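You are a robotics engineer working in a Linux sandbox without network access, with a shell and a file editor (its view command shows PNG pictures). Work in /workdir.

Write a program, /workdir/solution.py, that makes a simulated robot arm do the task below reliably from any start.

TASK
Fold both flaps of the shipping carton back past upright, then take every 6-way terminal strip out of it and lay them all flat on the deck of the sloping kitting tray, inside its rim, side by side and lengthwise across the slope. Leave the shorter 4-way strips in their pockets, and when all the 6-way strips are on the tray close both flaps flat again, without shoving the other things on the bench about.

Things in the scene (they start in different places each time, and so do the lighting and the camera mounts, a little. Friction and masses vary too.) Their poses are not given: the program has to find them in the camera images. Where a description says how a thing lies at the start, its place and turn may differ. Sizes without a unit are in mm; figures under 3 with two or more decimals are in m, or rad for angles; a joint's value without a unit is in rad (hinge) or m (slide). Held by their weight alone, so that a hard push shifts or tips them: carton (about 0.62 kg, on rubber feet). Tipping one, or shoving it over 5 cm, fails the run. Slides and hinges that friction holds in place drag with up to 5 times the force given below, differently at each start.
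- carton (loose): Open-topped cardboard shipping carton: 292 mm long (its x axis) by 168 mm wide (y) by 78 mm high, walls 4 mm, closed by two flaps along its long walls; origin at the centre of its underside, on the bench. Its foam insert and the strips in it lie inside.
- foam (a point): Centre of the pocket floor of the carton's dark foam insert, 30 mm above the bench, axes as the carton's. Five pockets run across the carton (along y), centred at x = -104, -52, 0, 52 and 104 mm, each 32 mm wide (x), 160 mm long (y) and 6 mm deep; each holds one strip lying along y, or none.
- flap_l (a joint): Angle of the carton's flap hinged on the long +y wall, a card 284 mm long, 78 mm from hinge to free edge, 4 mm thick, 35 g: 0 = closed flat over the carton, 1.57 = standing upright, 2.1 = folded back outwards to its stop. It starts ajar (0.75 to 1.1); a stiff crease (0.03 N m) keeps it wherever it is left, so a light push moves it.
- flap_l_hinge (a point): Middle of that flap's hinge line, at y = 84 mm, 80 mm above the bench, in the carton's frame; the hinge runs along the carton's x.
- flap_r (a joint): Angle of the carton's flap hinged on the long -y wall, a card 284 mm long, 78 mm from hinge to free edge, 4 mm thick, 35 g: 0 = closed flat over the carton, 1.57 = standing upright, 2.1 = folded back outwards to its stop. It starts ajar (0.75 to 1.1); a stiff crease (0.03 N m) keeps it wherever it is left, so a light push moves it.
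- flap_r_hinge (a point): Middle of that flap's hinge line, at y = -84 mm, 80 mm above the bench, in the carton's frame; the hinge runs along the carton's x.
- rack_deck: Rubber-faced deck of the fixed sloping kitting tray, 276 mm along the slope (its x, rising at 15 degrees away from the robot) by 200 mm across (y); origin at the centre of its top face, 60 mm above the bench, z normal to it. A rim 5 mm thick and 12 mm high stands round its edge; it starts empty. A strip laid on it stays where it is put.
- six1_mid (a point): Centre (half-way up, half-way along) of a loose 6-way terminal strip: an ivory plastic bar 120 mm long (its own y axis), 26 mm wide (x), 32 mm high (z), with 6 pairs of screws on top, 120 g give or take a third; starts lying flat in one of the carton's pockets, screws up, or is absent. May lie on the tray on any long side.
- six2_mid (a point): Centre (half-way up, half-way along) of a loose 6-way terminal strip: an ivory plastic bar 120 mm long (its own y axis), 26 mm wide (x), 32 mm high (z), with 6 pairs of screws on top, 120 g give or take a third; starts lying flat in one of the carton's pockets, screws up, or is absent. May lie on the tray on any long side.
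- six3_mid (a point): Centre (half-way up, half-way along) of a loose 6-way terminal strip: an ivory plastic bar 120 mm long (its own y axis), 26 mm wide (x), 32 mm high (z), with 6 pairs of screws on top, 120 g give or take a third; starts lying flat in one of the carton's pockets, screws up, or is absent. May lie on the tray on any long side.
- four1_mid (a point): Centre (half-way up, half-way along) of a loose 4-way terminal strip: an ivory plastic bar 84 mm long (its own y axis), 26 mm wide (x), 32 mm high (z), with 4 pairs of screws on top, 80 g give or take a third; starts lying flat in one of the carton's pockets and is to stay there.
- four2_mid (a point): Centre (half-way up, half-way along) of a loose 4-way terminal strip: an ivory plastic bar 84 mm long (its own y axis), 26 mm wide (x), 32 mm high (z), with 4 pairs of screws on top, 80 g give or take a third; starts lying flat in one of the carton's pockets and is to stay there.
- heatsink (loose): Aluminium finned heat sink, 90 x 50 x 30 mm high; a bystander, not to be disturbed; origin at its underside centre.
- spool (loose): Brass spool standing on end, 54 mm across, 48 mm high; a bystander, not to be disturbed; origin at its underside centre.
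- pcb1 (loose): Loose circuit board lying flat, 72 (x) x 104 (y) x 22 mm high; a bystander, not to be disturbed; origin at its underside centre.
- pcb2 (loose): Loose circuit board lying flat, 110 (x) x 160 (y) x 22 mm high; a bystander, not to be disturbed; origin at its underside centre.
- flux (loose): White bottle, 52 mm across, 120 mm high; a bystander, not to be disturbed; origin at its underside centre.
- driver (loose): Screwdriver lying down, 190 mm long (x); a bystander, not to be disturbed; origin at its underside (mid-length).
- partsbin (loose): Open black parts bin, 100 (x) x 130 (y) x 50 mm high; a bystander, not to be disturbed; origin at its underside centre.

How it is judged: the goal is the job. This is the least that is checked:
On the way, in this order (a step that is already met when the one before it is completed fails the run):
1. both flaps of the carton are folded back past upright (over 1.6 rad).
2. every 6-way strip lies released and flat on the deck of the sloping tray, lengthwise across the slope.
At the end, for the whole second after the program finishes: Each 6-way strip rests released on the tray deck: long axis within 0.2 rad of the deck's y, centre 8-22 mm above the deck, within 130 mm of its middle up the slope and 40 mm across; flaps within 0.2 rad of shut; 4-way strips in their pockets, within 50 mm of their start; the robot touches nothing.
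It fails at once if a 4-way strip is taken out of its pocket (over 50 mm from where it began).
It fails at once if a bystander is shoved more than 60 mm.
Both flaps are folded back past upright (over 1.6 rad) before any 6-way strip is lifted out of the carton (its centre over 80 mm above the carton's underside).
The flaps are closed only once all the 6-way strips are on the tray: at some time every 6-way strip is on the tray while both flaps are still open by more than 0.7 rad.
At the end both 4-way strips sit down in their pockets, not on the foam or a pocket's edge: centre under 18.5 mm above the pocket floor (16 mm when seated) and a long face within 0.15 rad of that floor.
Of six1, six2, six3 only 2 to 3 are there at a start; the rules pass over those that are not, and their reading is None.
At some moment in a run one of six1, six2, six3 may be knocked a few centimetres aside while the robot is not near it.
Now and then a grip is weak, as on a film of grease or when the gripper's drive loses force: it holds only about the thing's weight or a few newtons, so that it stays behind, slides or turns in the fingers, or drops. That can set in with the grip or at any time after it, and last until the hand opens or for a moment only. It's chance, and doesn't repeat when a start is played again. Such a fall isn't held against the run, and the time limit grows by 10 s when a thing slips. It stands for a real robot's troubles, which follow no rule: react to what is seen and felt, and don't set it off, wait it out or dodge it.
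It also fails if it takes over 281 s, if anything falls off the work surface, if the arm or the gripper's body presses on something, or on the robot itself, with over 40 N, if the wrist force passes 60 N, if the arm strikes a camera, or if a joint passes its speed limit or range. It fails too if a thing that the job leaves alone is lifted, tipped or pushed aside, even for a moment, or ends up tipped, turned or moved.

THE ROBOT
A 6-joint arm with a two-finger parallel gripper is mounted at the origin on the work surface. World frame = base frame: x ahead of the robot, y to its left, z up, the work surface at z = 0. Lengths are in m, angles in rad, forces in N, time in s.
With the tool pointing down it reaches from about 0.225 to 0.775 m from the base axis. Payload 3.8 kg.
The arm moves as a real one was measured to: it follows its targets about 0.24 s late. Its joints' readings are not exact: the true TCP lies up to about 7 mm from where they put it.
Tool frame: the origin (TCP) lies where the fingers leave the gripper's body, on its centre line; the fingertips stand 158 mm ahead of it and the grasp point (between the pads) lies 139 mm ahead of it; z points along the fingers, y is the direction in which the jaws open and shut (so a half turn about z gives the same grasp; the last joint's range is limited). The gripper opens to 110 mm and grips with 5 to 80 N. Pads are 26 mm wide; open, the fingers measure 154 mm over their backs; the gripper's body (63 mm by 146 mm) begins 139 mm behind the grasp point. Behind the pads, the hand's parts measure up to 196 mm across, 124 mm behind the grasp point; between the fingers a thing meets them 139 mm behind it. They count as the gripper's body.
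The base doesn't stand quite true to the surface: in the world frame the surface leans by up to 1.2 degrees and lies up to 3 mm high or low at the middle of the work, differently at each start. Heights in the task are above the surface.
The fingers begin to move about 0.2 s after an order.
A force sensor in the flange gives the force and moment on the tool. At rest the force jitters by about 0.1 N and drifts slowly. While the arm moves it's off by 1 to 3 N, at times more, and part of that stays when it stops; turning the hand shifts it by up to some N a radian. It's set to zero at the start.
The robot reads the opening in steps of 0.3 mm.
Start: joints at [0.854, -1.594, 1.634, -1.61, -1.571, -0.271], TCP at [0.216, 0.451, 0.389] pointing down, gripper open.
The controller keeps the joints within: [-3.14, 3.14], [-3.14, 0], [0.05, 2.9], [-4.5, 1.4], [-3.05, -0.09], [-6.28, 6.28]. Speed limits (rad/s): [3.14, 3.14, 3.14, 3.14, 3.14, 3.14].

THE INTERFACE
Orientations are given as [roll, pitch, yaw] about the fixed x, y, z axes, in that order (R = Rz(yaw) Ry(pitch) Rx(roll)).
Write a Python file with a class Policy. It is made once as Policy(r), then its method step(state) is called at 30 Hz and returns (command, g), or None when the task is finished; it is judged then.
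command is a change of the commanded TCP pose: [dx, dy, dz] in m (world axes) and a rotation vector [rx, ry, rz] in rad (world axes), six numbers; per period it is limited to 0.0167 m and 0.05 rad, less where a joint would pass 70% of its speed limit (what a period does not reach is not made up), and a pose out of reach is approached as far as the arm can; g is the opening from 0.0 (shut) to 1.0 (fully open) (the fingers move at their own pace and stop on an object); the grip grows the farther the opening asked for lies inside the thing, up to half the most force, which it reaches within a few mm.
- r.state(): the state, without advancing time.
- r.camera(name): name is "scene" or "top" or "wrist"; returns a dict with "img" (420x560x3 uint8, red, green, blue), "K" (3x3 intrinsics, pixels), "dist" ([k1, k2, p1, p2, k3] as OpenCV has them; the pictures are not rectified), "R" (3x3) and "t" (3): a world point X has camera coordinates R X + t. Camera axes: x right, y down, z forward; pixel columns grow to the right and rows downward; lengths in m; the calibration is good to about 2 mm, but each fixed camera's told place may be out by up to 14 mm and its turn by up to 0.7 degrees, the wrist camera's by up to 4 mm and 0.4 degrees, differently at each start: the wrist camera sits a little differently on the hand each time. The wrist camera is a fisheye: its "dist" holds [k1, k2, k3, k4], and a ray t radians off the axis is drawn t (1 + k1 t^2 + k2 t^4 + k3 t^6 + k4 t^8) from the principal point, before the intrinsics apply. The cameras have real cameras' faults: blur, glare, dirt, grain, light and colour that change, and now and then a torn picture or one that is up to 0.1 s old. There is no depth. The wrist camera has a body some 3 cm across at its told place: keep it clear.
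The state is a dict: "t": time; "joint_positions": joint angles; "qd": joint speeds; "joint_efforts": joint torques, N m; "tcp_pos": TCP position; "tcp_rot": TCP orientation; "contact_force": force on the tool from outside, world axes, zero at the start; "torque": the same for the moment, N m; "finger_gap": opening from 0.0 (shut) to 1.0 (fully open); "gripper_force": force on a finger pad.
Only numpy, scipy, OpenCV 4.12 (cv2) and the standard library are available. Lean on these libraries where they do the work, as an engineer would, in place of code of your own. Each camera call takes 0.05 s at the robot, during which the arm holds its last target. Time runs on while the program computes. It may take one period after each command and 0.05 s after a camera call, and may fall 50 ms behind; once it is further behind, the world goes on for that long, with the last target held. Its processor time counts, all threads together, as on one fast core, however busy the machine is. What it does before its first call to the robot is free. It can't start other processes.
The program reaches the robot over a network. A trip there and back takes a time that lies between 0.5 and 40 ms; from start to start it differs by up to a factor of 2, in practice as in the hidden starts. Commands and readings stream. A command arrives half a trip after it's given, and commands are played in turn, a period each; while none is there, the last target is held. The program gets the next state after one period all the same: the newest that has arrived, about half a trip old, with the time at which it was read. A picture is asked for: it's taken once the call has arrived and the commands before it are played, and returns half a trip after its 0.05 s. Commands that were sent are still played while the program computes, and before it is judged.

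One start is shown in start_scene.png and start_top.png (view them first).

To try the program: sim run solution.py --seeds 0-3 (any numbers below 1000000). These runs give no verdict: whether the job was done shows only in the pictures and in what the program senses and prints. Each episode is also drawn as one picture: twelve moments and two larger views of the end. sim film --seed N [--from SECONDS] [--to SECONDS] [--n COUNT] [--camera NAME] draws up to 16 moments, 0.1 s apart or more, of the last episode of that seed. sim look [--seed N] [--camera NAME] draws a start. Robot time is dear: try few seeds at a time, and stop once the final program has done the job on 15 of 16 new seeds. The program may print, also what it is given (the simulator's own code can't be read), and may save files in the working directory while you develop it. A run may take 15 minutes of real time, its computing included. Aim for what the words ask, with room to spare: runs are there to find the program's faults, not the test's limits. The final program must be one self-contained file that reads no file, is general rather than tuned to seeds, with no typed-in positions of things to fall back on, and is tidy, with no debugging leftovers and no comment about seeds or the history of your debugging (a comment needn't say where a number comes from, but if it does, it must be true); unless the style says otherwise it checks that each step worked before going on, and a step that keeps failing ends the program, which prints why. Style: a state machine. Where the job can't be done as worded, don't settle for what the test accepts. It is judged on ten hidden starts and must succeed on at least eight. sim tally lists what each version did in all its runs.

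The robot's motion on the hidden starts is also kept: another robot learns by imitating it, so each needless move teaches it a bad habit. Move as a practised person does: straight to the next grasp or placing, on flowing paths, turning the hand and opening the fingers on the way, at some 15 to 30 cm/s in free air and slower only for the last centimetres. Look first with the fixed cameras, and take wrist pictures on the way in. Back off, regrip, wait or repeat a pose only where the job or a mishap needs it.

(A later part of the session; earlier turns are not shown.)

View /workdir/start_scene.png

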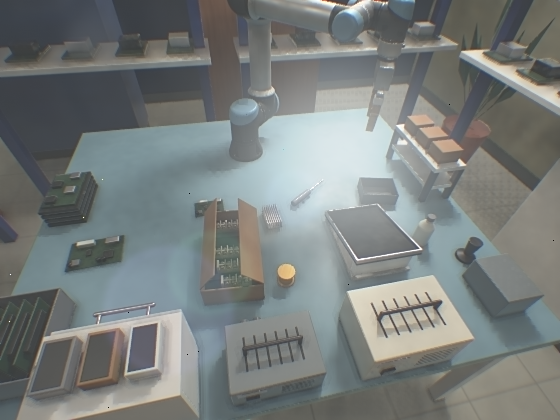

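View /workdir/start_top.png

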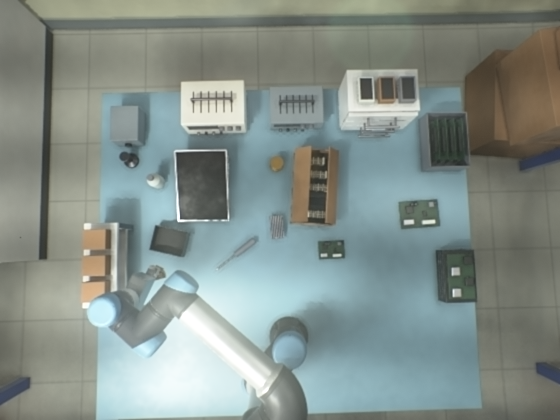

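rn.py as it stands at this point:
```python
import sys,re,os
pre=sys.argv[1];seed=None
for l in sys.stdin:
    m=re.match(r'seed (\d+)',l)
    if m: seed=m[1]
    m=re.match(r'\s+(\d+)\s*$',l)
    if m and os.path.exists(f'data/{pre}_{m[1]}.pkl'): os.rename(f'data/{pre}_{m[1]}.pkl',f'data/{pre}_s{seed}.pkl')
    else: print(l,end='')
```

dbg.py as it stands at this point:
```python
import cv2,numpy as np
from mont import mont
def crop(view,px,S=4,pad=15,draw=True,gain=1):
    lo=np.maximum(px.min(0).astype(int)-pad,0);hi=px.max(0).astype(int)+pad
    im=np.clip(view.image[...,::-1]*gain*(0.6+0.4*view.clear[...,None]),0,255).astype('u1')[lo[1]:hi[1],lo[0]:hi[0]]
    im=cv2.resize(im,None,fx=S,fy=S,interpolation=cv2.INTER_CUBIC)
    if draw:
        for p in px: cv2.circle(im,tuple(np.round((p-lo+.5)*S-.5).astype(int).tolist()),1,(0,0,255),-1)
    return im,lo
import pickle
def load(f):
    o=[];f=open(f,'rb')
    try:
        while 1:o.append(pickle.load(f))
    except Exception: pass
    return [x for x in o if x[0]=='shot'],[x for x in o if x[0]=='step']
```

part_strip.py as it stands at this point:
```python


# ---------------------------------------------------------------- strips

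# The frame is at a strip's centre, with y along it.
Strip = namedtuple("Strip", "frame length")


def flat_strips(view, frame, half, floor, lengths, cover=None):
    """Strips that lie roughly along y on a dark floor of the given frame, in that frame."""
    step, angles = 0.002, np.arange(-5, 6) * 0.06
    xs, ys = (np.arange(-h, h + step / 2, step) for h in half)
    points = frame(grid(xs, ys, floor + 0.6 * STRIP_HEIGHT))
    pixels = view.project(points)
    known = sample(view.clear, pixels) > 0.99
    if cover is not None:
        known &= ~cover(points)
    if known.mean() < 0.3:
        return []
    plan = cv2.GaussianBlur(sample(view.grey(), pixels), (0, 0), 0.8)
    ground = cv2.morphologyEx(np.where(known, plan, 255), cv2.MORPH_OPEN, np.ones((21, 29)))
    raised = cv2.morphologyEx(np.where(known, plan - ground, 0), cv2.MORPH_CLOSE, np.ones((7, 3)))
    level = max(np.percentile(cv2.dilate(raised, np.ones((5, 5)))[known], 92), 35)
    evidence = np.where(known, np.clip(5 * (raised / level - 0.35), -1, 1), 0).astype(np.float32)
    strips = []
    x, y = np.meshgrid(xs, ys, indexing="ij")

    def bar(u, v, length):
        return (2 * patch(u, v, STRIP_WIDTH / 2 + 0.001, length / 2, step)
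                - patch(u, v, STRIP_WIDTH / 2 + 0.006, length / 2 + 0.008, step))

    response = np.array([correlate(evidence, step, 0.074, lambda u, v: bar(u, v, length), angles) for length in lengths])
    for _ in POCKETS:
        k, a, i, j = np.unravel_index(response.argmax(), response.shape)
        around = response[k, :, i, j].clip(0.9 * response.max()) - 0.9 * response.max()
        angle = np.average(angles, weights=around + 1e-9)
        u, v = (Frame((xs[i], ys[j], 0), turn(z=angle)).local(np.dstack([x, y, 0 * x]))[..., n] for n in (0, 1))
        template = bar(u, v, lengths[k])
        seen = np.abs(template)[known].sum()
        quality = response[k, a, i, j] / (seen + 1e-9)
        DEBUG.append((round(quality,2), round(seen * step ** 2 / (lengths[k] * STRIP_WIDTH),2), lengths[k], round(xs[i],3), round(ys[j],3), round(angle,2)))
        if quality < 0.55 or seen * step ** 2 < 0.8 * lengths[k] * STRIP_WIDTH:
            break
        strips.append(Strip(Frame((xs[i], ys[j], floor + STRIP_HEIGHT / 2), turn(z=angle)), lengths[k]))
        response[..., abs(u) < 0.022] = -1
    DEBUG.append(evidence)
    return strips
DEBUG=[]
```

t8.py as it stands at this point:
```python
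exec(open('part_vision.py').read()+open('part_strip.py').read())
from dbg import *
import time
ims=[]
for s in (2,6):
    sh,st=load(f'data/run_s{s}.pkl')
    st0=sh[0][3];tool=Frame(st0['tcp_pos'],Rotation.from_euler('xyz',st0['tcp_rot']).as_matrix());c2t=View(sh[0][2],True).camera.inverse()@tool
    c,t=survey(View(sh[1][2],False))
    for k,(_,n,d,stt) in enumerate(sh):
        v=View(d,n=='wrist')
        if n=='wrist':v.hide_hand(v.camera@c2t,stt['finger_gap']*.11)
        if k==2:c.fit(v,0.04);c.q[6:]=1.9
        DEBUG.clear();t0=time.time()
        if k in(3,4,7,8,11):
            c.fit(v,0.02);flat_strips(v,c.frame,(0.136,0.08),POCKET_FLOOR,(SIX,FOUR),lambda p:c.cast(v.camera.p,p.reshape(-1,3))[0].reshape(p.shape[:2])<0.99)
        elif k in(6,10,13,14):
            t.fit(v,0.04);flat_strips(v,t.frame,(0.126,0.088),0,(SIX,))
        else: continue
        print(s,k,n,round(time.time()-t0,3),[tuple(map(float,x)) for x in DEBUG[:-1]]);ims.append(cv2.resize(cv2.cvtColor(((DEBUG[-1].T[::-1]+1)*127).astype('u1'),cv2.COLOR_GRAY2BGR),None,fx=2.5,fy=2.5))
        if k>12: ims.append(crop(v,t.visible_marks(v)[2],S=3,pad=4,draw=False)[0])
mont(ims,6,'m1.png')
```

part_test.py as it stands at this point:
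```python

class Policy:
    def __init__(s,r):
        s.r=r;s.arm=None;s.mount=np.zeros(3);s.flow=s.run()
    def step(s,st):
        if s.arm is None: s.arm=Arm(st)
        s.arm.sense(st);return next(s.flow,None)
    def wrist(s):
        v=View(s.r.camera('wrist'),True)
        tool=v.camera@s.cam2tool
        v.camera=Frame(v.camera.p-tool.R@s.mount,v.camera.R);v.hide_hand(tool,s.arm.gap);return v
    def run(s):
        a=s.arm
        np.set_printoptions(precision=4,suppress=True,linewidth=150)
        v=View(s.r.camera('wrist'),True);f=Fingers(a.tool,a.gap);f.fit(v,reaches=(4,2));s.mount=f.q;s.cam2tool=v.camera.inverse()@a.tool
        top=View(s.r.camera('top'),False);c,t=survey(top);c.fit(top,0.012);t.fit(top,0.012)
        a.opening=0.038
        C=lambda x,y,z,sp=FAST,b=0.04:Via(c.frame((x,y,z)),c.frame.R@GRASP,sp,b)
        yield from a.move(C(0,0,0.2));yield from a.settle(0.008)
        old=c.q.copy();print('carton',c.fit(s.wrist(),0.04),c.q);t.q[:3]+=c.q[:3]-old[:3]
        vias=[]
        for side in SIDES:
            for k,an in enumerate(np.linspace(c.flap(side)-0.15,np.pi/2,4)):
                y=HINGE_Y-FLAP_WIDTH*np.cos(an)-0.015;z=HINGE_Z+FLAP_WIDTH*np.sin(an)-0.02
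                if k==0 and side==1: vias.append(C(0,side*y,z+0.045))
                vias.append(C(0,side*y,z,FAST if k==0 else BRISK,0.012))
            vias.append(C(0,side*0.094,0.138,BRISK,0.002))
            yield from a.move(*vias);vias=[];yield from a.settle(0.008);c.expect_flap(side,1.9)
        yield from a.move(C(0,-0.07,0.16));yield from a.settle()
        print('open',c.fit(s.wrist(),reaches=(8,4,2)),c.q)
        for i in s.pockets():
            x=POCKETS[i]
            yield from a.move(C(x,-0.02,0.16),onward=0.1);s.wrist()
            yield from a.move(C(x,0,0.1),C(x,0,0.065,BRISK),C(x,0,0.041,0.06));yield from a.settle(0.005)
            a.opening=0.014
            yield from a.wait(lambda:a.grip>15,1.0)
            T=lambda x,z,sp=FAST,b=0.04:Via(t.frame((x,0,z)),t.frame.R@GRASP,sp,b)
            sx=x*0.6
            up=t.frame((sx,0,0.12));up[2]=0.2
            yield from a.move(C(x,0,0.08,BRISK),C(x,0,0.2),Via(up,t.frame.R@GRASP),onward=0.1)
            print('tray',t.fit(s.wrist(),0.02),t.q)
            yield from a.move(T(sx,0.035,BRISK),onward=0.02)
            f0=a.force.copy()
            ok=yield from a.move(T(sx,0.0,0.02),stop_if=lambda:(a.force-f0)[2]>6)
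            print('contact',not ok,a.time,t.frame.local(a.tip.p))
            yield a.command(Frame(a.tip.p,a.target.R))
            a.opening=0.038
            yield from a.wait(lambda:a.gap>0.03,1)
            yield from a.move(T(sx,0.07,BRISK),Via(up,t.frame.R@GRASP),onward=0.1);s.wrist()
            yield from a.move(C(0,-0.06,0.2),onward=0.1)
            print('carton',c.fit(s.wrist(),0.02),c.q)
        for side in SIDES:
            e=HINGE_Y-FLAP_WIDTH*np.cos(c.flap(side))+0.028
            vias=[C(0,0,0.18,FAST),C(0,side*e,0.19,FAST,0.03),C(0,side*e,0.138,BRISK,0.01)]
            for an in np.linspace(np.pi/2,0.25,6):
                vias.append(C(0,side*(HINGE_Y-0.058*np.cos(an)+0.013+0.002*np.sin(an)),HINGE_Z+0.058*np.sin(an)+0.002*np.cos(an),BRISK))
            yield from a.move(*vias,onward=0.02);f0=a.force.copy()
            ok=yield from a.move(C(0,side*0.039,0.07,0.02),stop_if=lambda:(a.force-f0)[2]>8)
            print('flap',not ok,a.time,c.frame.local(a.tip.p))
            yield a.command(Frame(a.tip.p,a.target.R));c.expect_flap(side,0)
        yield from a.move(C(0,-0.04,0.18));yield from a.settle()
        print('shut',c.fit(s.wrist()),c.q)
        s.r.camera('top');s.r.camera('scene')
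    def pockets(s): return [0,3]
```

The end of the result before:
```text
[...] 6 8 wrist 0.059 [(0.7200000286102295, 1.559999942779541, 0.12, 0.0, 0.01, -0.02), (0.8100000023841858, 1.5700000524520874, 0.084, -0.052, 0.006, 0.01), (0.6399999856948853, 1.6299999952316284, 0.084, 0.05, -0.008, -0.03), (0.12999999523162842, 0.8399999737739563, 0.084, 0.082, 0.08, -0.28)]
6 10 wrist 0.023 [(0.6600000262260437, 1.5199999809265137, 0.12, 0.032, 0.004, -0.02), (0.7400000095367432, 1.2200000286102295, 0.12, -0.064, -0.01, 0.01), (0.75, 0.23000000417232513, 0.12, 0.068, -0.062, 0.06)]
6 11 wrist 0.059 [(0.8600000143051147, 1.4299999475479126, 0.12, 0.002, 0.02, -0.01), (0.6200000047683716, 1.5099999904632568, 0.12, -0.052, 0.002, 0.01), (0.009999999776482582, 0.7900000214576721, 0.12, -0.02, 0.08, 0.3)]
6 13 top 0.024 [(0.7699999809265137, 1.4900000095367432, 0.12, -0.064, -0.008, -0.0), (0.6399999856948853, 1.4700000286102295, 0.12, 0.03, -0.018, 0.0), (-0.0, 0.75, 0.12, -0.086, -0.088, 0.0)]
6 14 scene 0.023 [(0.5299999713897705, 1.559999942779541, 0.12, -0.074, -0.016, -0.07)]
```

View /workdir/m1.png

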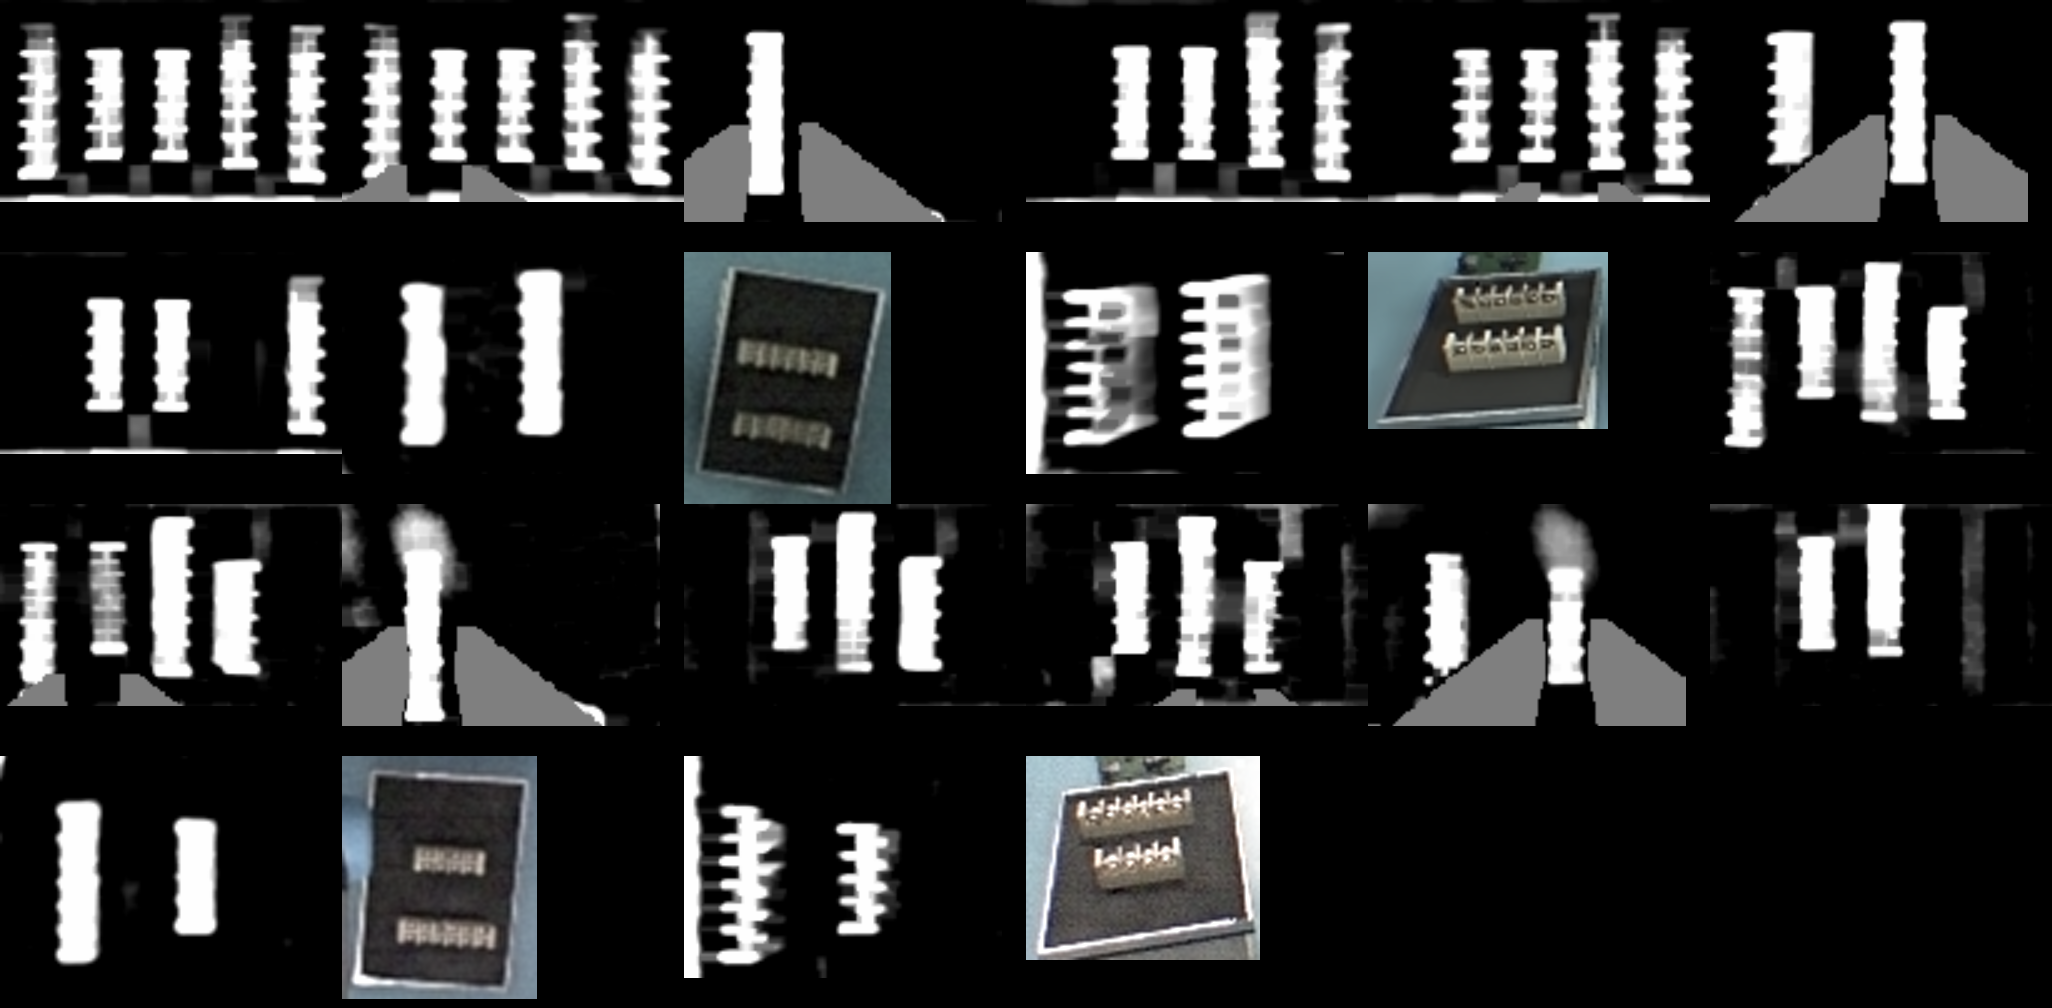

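```bash
cd /workdir; cat > part_strip.py <<'E'


# ---------------------------------------------------------------- strips

# The frame is at a strip's centre, with y along it.
Strip = namedtuple("Strip", "frame length")

# A walled dark floor: half sizes inside the walls, and the heights of floor, strip seat and wall top.
Well = namedtuple("Well", "half floor seat top")
CARTON_WELL = Well(np.array([0.142, 0.080]), FOAM_TOP, POCKET_FLOOR, WALL_TOP)
TRAY_WELL = Well(DECK_HALF - 0.005, 0.0, 0.0, 0.012)


def strip_evidence(view, frame, well, points):
    """For a grid of points over a well: +1 on ivory, -1 on the dark floor, 0 where it is hidden."""
    pixels, eye = view.project(frame(points)), frame.local(view.camera.p)
    known = sample(view.clear, pixels) > 0.99
    for z in well.floor, well.top:
        crossing = eye + (points - eye) * (z - eye[2]) / (points[0, 0, 2] - eye[2])
        known &= np.all(abs(crossing[..., :2]) < well.half - 0.004, -1)
    if known.mean() < 0.3:
        return np.zeros(known.shape, np.float32)
    plan = cv2.GaussianBlur(sample(view.image, pixels) @ np.float32([0.6, 0.4, -0.65]), (0, 0), 0.8)
    ground = cv2.morphologyEx(np.where(known, plan, 255), cv2.MORPH_OPEN, np.ones((31, 9)))
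    raised = cv2.morphologyEx(np.where(known, plan - ground, 0), cv2.MORPH_CLOSE, np.ones((3, 9)))
    level = max(np.percentile(raised[known], 96), 20)
    return np.where(known, np.clip(5 * (raised / level - 0.33), -1, 1), 0).astype(np.float32)


def flat_strips(view, frame, well, lengths):
    """The strips that lie in a well roughly along its y axis, in the well's frame."""
    step, angles = 0.002, np.arange(-5, 6) * 0.06
    xs, ys = (np.arange(-h, h + step / 2, step) for h in well.half)
    points = grid(xs, ys, well.seat + 0.65 * STRIP_HEIGHT)
    evidence = strip_evidence(view, frame, well, points)

    def bar(x, y):
        return 2 * patch(x, y, 0.014, min(lengths) / 2, step) - patch(x, y, 0.022, min(lengths) / 2, step)

    response = correlate(evidence, step, 0.066, bar, angles)
    along = np.arange(-0.12, 0.1201, 0.001)
    strips = []
    for _ in POCKETS:
        a, i, j = np.unravel_index(response.argmax(), response.shape)
        if response[a, i, j] * step ** 2 < 0.030 * min(lengths) / 2:
            break
        near = (response[:, max(i - 1, 0):i + 2, j].max(1) - 0.93 * response[a, i, j]).clip(0)
        axis = Frame((xs[i], ys[j], well.seat + STRIP_HEIGHT / 2), turn(z=np.average(angles, weights=near)))
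        response[:, abs(axis.local(points)[..., 0]) < 0.024] = 0
        band = axis(grid(np.linspace(-0.008, 0.008, 5), along, 0))
        profile = sample(evidence, ((band[..., :2] - (xs[0], ys[0])) / step)[..., ::-1]).mean(0)
        fits = []
        for length in lengths:
            window = np.r_[-np.ones(8), np.ones(round(length * 1000) + 3), -np.ones(8)]
            score = np.correlate(profile, window, "same")
            middle = along[score > score.max() - 1.5].mean()
            fits.append((score.max(), score.max() / len(window), middle, length))
        _, quality, middle, length = max(fits)
        DEBUG.append("%d x%.0f y%.0f a%.2f r%.2f q%.2f m%.0f|" % (length*1e3, *axis((0, middle, 0))[:2]*1e3, np.arctan2(axis.R[1,0],axis.R[0,0]),0, quality, abs(fits[0][0]-fits[-1][0])))
        if quality > 0.55:
            strips.append(Strip(axis @ Frame((0, middle, 0)), length))
    DEBUG.append(evidence)
    return strips
DEBUG=[]
E
sed -i 's/flat_strips(v,c.frame.*/flat_strips(v,c.frame,CARTON_WELL,(SIX,FOUR))/; s/flat_strips(v,t.frame.*/flat_strips(v,t.frame,TRAY_WELL,(SIX,))/; s/\[tuple(map(float,x)) for x in DEBUG\[:-1\]\]/*DEBUG[:-1]/' t8.py; python3 t8.py
```

View /workdir/m1.png

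```text
2 3 wrist 0.037 84 x-0 y-3 a-0.03 r0.00 q0.94 m23| 120 x54 y6 a0.03 r0.00 q0.82 m29| 84 x-52 y-3 a-0.00 r0.00 q0.95 m25| 120 x108 y-3 a-0.02 r0.00 q0.94 m46| 120 x-106 y-1 a-0.01 r0.00 q0.90 m39|
2 4 wrist 0.036 84 x-52 y-3 a-0.01 r0.00 q0.94 m23| 84 x2 y-4 a-0.02 r0.00 q0.93 m19| 120 x-104 y1 a0.00 r0.00 q0.86 m39| 120 x54 y6 a0.01 r0.00 q0.92 m42| 120 x108 y-5 a-0.01 r0.00 q0.86 m38|
2 6 wrist 0.021 120 x-61 y0 a0.01 r0.00 q0.92 m0|
2 7 wrist 0.036 84 x0 y-2 a-0.02 r0.00 q0.92 m19| 120 x54 y7 a0.03 r0.00 q0.90 m40| 84 x-52 y-1 a-0.01 r0.00 q0.92 m19| 120 x106 y-1 a-0.00 r0.00 q0.95 m48|
2 8 wrist 0.035 120 x52 y6 a0.03 r0.00 q0.88 m37| 84 x-0 y-4 a-0.03 r0.00 q0.93 m17| 120 x106 y-3 a-0.02 r0.00 q0.88 m40| 84 x-54 y-3 a-0.01 r0.00 q0.93 m20|
2 10 wrist 0.02 120 x31 y8 a0.00 r0.00 q0.91 m0| 120 x-63 y11 a-0.03 r0.00 q0.73 m0|
2 11 wrist 0.034 84 x0 y-2 a-0.03 r0.00 q0.93 m22| 84 x-52 y-1 a-0.01 r0.00 q0.94 m23| 120 x108 y-3 a-0.01 r0.00 q0.92 m42|
2 13 top 0.021 120 x-61 y-1 a0.03 r0.00 q0.91 m0| 120 x33 y6 a0.00 r0.00 q0.87 m0|
2 14 scene 0.023 120 x17 y2 a0.03 r0.00 q0.95 m0| 120 x57 y10 a-0.00 r0.00 q0.92 m0| 120 x-77 y-3 a0.03 r0.00 q0.87 m0| 120 x-37 y3 a0.02 r0.00 q0.62 m0|
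6 3 wrist 0.035 84 x-52 y9 a-0.00 r0.00 q0.94 m19| 120 x-1 y8 a-0.04 r0.00 q0.90 m41| 84 x52 y-7 a-0.00 r0.00 q0.94 m22| 120 x-105 y-10 a-0.06 r0.00 q0.80 m42|
6 4 wrist 0.035 120 x-106 y-10 a-0.02 r0.00 q0.80 m32| 120 x0 y5 a-0.00 r0.00 q0.92 m42| 84 x50 y-10 a0.07 r0.00 q0.90 m9| 84 x-52 y7 a0.02 r0.00 q0.55 m18|
6 6 wrist 0.02 120 x-61 y-17 a0.02 r0.00 q0.83 m0|
6 7 wrist 0.035 84 x-52 y10 a-0.00 r0.00 q0.93 m15| 120 x0 y9 a-0.03 r0.00 q0.90 m41| 84 x52 y-7 a-0.03 r0.00 q0.89 m13|
6 8 wrist 0.036 120 x-1 y6 a-0.03 r0.00 q0.90 m42| 84 x52 y-9 a-0.03 r0.00 q0.83 m13| 84 x-52 y6 a0.01 r0.00 q0.91 m16|
6 10 wrist 0.021 120 x31 y5 a0.01 r0.00 q0.67 m0| 120 x-65 y-9 a-0.04 r0.00 q0.66 m0|
6 11 wrist 0.035 120 x2 y18 a-0.01 r0.00 q0.86 m36| 84 x-52 y9 a0.01 r0.00 q0.91 m13|
6 13 top 0.021 120 x-65 y-12 a-0.02 r0.00 q0.89 m0| 120 x29 y-5 a-0.01 r0.00 q0.57 m0|
6 14 scene 0.021 120 x-79 y-14 a-0.03 r0.00 q0.93 m0| 120 x15 y-6 a0.02 r0.00 q0.55 m0| 120 x-55 y-16 a-0.07 r0.00 q0.79 m0|
```

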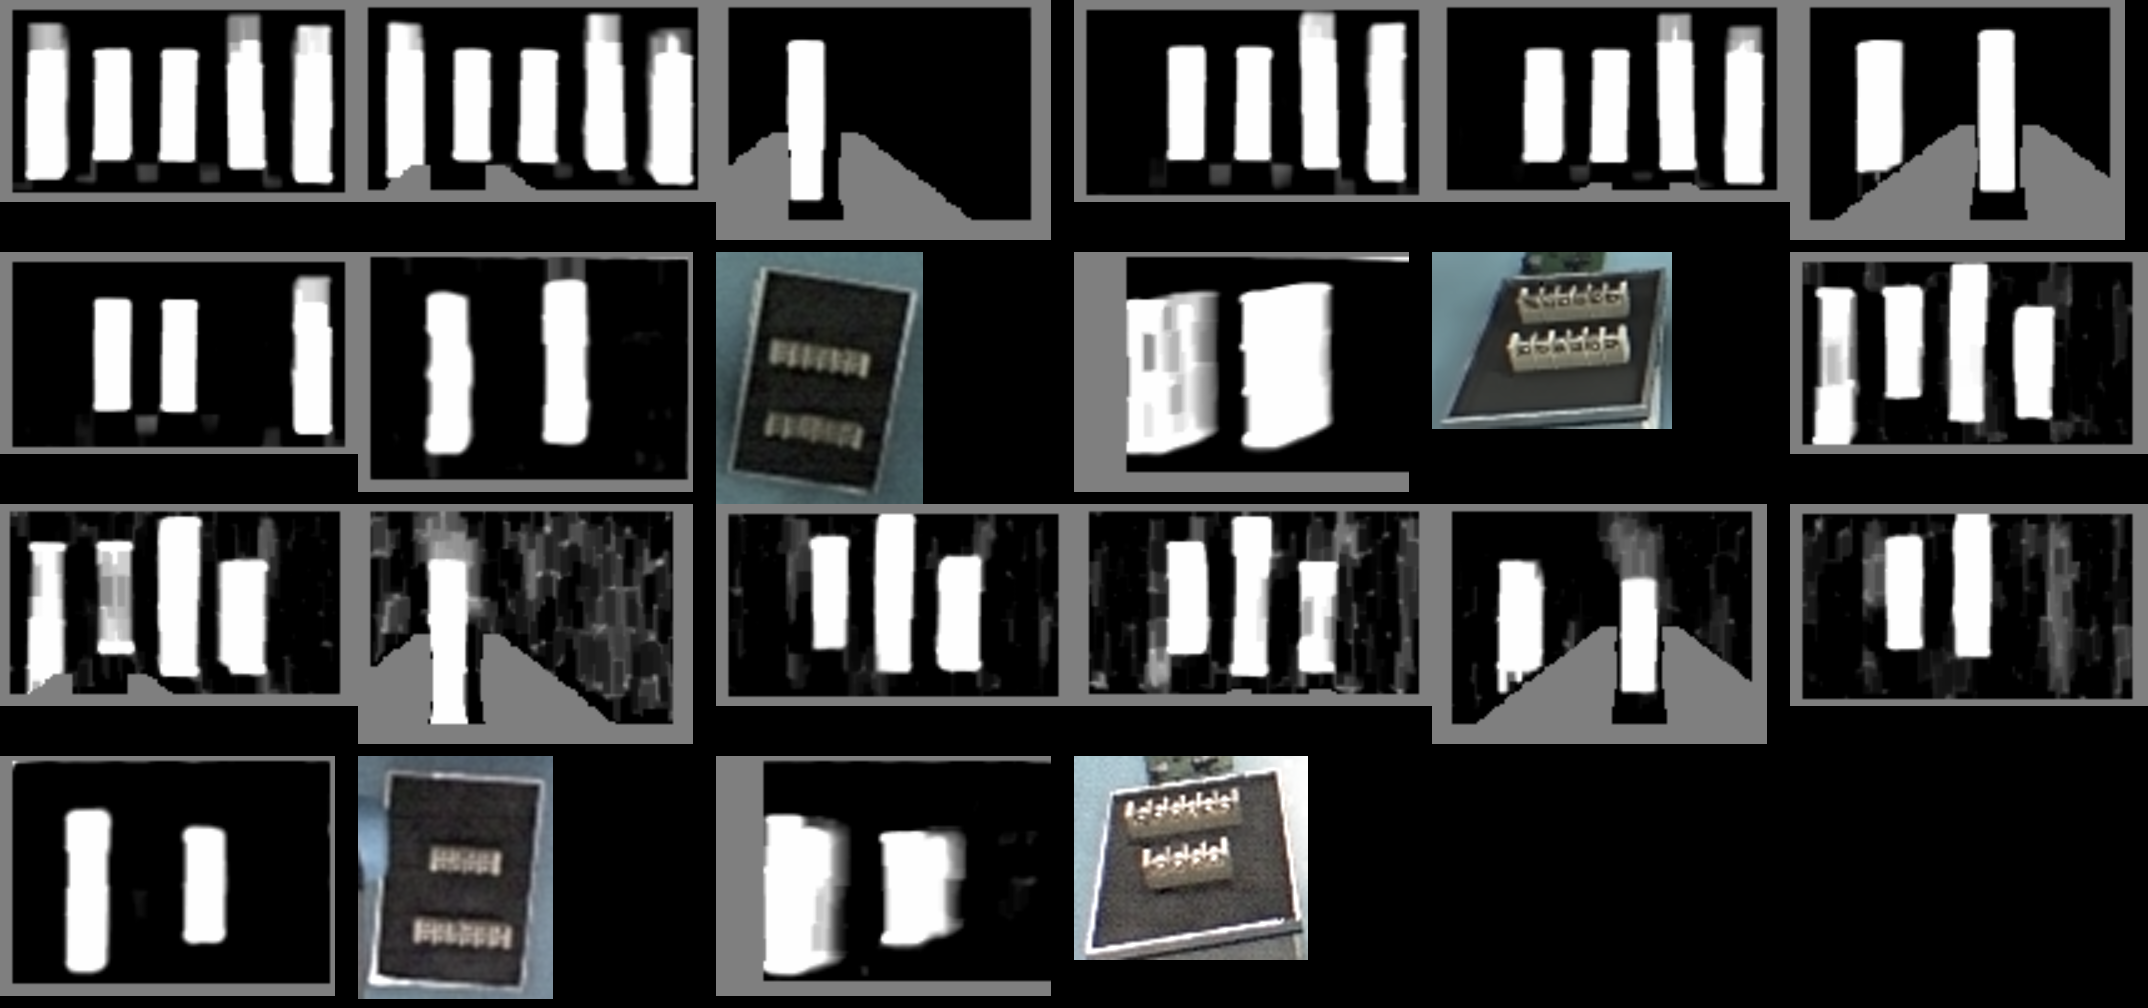

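```bash
cd /workdir; sed -i 's/round(length \* 1000) + 3/round(length * 1000) + 5/' part_strip.py; python3 - <<'E'
s=open('part_test.py').read()
a=s.index("        print('open'");
s=s[:a]+'''        v=s.wrist();print('open',c.fit(v,reaches=(8,4,2)),c.q)
        found=flat_strips(v,c.frame,CARTON_WELL,(SIX,FOUR));print(*DEBUG[:-1])
        side=np.sign(t.q[1]-c.q[1]);rng=np.random.default_rng(int(abs(c.q[0])*1e5))
        for i,st in enumerate([f for f in found if f.length==SIX]):
            x,y,_=st.frame.p
            yield from a.move(C(0,0,0.19) if i else C(x,y,0.16),C(x,y,0.12),C(x,y,0.065,BRISK),C(x,y,0.041,0.06));yield from a.settle(0.005)
            a.opening=0.014
            if not (yield from a.wait(lambda:a.grip>15,1.0)): break
            T=lambda x,z,sp=FAST,b=0.04:Via(t.frame((x,0,z)),t.frame.R@GRASP,sp,b)
            if i==0 and side>0:
                yield from a.move(C(x,y,0.045));g0=a.gap
                for d in np.arange(-0.004,0.003,0.0005):
                    a.opening=g0+d;yield from a.wait(lambda:False,0.35);print('%.1f:%.1f/%.1f'%(a.opening*1e3,a.gap*1e3,a.grip),end=' ')
                a.opening=0.014;yield from a.wait(lambda:False,0.4);print()
            sx=0.06*(i-1)
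            up=t.frame((sx,0,0.12));up[2]=0.2;D=abs(c.frame.local(up)[1])
            at=[D*rng.uniform(0.45,0.75),rng.uniform(0.0,0.02),rng.uniform(0.02,0.06)][i]
            def drop():
                if abs(c.frame.local(a.tip.p)[1]-y)>at-0.045 and a.tip.p[2]>0.075: a.opening=0.034
                return a.grip<1
            yield from a.move(C(x,y,0.08,BRISK),C(x,y,0.2),Via(up,t.frame.R@GRASP),T(sx,0.03),stop_if=drop)
            p=a.tip.p.copy();p[2]=0.21;a.opening=0.038;print('drop',round(a.time,1),p)
            for d in [(0,-0.05,0),(-0.07,-0.09,0),(0.07,-0.09,0)]:
                yield from a.move(Via(p+d,c.frame.R@GRASP));yield from a.settle();s.wrist()
            if i==1: break
'''
open('part_test2.py','w').write(s)
E
cat part_vision.py part_strip.py part_arm.py part_test2.py harness.py > dev.py; sim run dev.py --seeds 0,3,8,9,11 | python3 rn.py run
for s in 0 3 8 9 11; do mv data/run_s$s.pkl data/drop_s$s.pkl; done
python3 - <<'E'
from dbg import *
ims=[]
for s in (0,3,8,9,11):
  sh,st=load(f'data/drop_s{s}.pkl')
  ims+=[cv2.resize(x[2]['img'][90:290,150:410,::-1],None,fx=1.9,fy=1.9,interpolation=cv2.INTER_CUBIC) for x in [sh[k] for k in (4,6,7,9) if k<len(sh)]]
mont(ims,4,f'm1.png')
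E
```

View /workdir/m1.png

```text
seed 0: ran (19.72 s, 0.08 s of it while the program computed)
  peaks (forces smoothed over 0.04 s; joint_speed as a share of its limit): {'wrist_N': 6.15, 'joint_speed': 0.27}
  printed:
    carton 0.9945054945054945 [ 0.5687  0.1703  0.0088 -0.0005 -0.0028 -0.1168  0.927   0.8492]
    open 0.9873949579831933 [ 0.5689  0.1705  0.0069 -0.0055 -0.0034 -0.1161  1.8811  1.95  ]
    120 x0 y-4 a0.02 r0.00 q0.94 m45| 120 x51 y4 a-0.04 r0.00 q0.96 m48| 120 x-54 y4 a0.01 r0.00 q0.94 m45| 84 x-106 y8 a0.03 r0.00 q0.93 m19| 84 x104 y13 a-0.03 r0.00 q0.97 m21|
    drop 9.3 [ 0.5386 -0.0207  0.21  ]
    drop 15.5 [0.6206 0.1687 0.21  ]
seed 3: ran (25.72 s, 0.08 s of it while the program computed)
  peaks (forces smoothed over 0.04 s; joint_speed as a share of its limit): {'wrist_N': 33.54, 'joint_speed': 0.39}
  printed:
    carton 0.9946236559139785 [ 0.5539 -0.2414  0.0034  0.0005 -0.007   0.0138  1.0123  1.0675]
    open 1.0 [ 0.5539 -0.241   0.0029 -0.0051 -0.0145  0.0179  1.8861  1.9336]
    84 x54 y-5 a0.03 r0.00 q0.97 m27| 84 x-52 y6 a-0.00 r0.00 q0.97 m29| 120 x106 y-2 a-0.01 r0.00 q0.96 m48| 120 x-105 y-2 a0.04 r0.00 q0.97 m49|
    19.7:23.7/40.0 20.2:23.7/40.0 20.7:23.7/40.0 21.2:23.7/40.0 21.7:23.7/40.0 22.2:23.7/40.0 22.7:23.7/40.0 23.2:24.0/28.7 23.7:24.0/19.7 24.2:24.6/15.2 24.7:24.9/10.8 25.2:25.2/6.4 25.7:25.6/2.1 26.2:26.2/0.0 
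    drop 15.3 [ 0.659  -0.2404  0.21  ]
    drop 21.5 [ 0.4479 -0.2454  0.21  ]
seed 8: ran (19.76 s, 0.08 s of it while the program computed)
  peaks (forces smoothed over 0.04 s; joint_speed as a share of its limit): {'wrist_N': 6.94, 'joint_speed': 0.3}
  printed:
    carton 0.9821428571428571 [ 0.4907  0.3296  0.0049  0.0016 -0.0019  0.0614  0.7752  0.8874]
    open 1.0 [ 0.4909  0.3288  0.0041 -0.0033 -0.0063  0.0637  1.8993  1.9296]
    120 x-0 y3 a-0.02 r0.00 q0.96 m48| 120 x-54 y9 a0.01 r0.00 q0.93 m44| 84 x52 y-3 a-0.02 r0.00 q0.96 m30| 120 x-108 y-5 a-0.02 r0.00 q0.95 m46| 84 x104 y-3 a0.06 r0.00 q0.96 m30|
    drop 9.2 [0.5221 0.0783 0.21  ]
    drop 15.6 [0.4367 0.3346 0.21  ]
seed 9: ran (26.39 s, 0.07 s of it while the program computed)
  peaks (forces smoothed over 0.04 s; joint_speed as a share of its limit): {'wrist_N': 5.04, 'joint_speed': 0.29}
  printed:
    carton 0.9032258064516129 [ 0.5903 -0.1128  0.0041 -0.008   0.001   0.0648  0.9496  1.0284]
    open 0.9663865546218487 [ 0.5901 -0.1122  0.0046 -0.0046  0.0053  0.0636  1.9095  1.918 ]
    84 x0 y-6 a0.03 r0.00 q0.97 m28| 120 x-52 y9 a-0.04 r0.00 q0.81 m27| 120 x54 y10 a-0.01 r0.00 q0.84 m31| 120 x-108 y-3 a-0.01 r0.00 q0.88 m37| 84 x106 y5 a-0.02 r0.00 q0.96 m30|
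    19.7:23.7/39.9 20.2:23.7/39.9 20.7:23.7/39.9 21.2:23.7/39.9 21.7:23.7/39.9 22.2:23.7/39.9 22.7:23.7/39.9 23.2:24.0/29.3 23.7:24.0/19.7 24.2:24.6/15.2 24.7:24.9/10.8 25.2:25.2/6.4 25.7:25.6/2.2 26.2:26.2/0.0 
    drop 16.1 [0.5174 0.1275 0.21  ]
    drop 22.2 [ 0.6449 -0.0984  0.21  ]
seed 11: ran (20.59 s, 0.07 s of it while the program computed)
  peaks (forces smoothed over 0.04 s; joint_speed as a share of its limit): {'wrist_N': 4.54, 'joint_speed': 0.26}
  printed:
    carton 1.0 [ 0.4908  0.297   0.0016 -0.0026 -0.0099 -0.1188  1.0812  0.8882]
    open 0.9957983193277311 [ 0.4905  0.2967  0.     -0.0067 -0.018  -0.1159  1.8848  1.9428]
    120 x-0 y7 a0.01 r0.00 q0.94 m45| 84 x-54 y-9 a-0.01 r0.00 q0.96 m24| 84 x106 y-7 a-0.01 r0.00 q0.96 m24| 120 x-106 y-3 a0.02 r0.00 q0.96 m48|
    drop 9.5 [ 0.4178 -0.0833  0.21  ]
    drop 16.4 [0.3841 0.3064 0.21  ]
seed 0 drawn, picture: /workdir/pics/film_23_0.png
seed 3 drawn, picture: /workdir/pics/film_23_3.png
seed 8 drawn, picture: /workdir/pics/film_23_8.png
seed 9 drawn, picture: /workdir/pics/film_23_9.png
seed 11 drawn, picture: /workdir/pics/film_23_11.png
5 run
```

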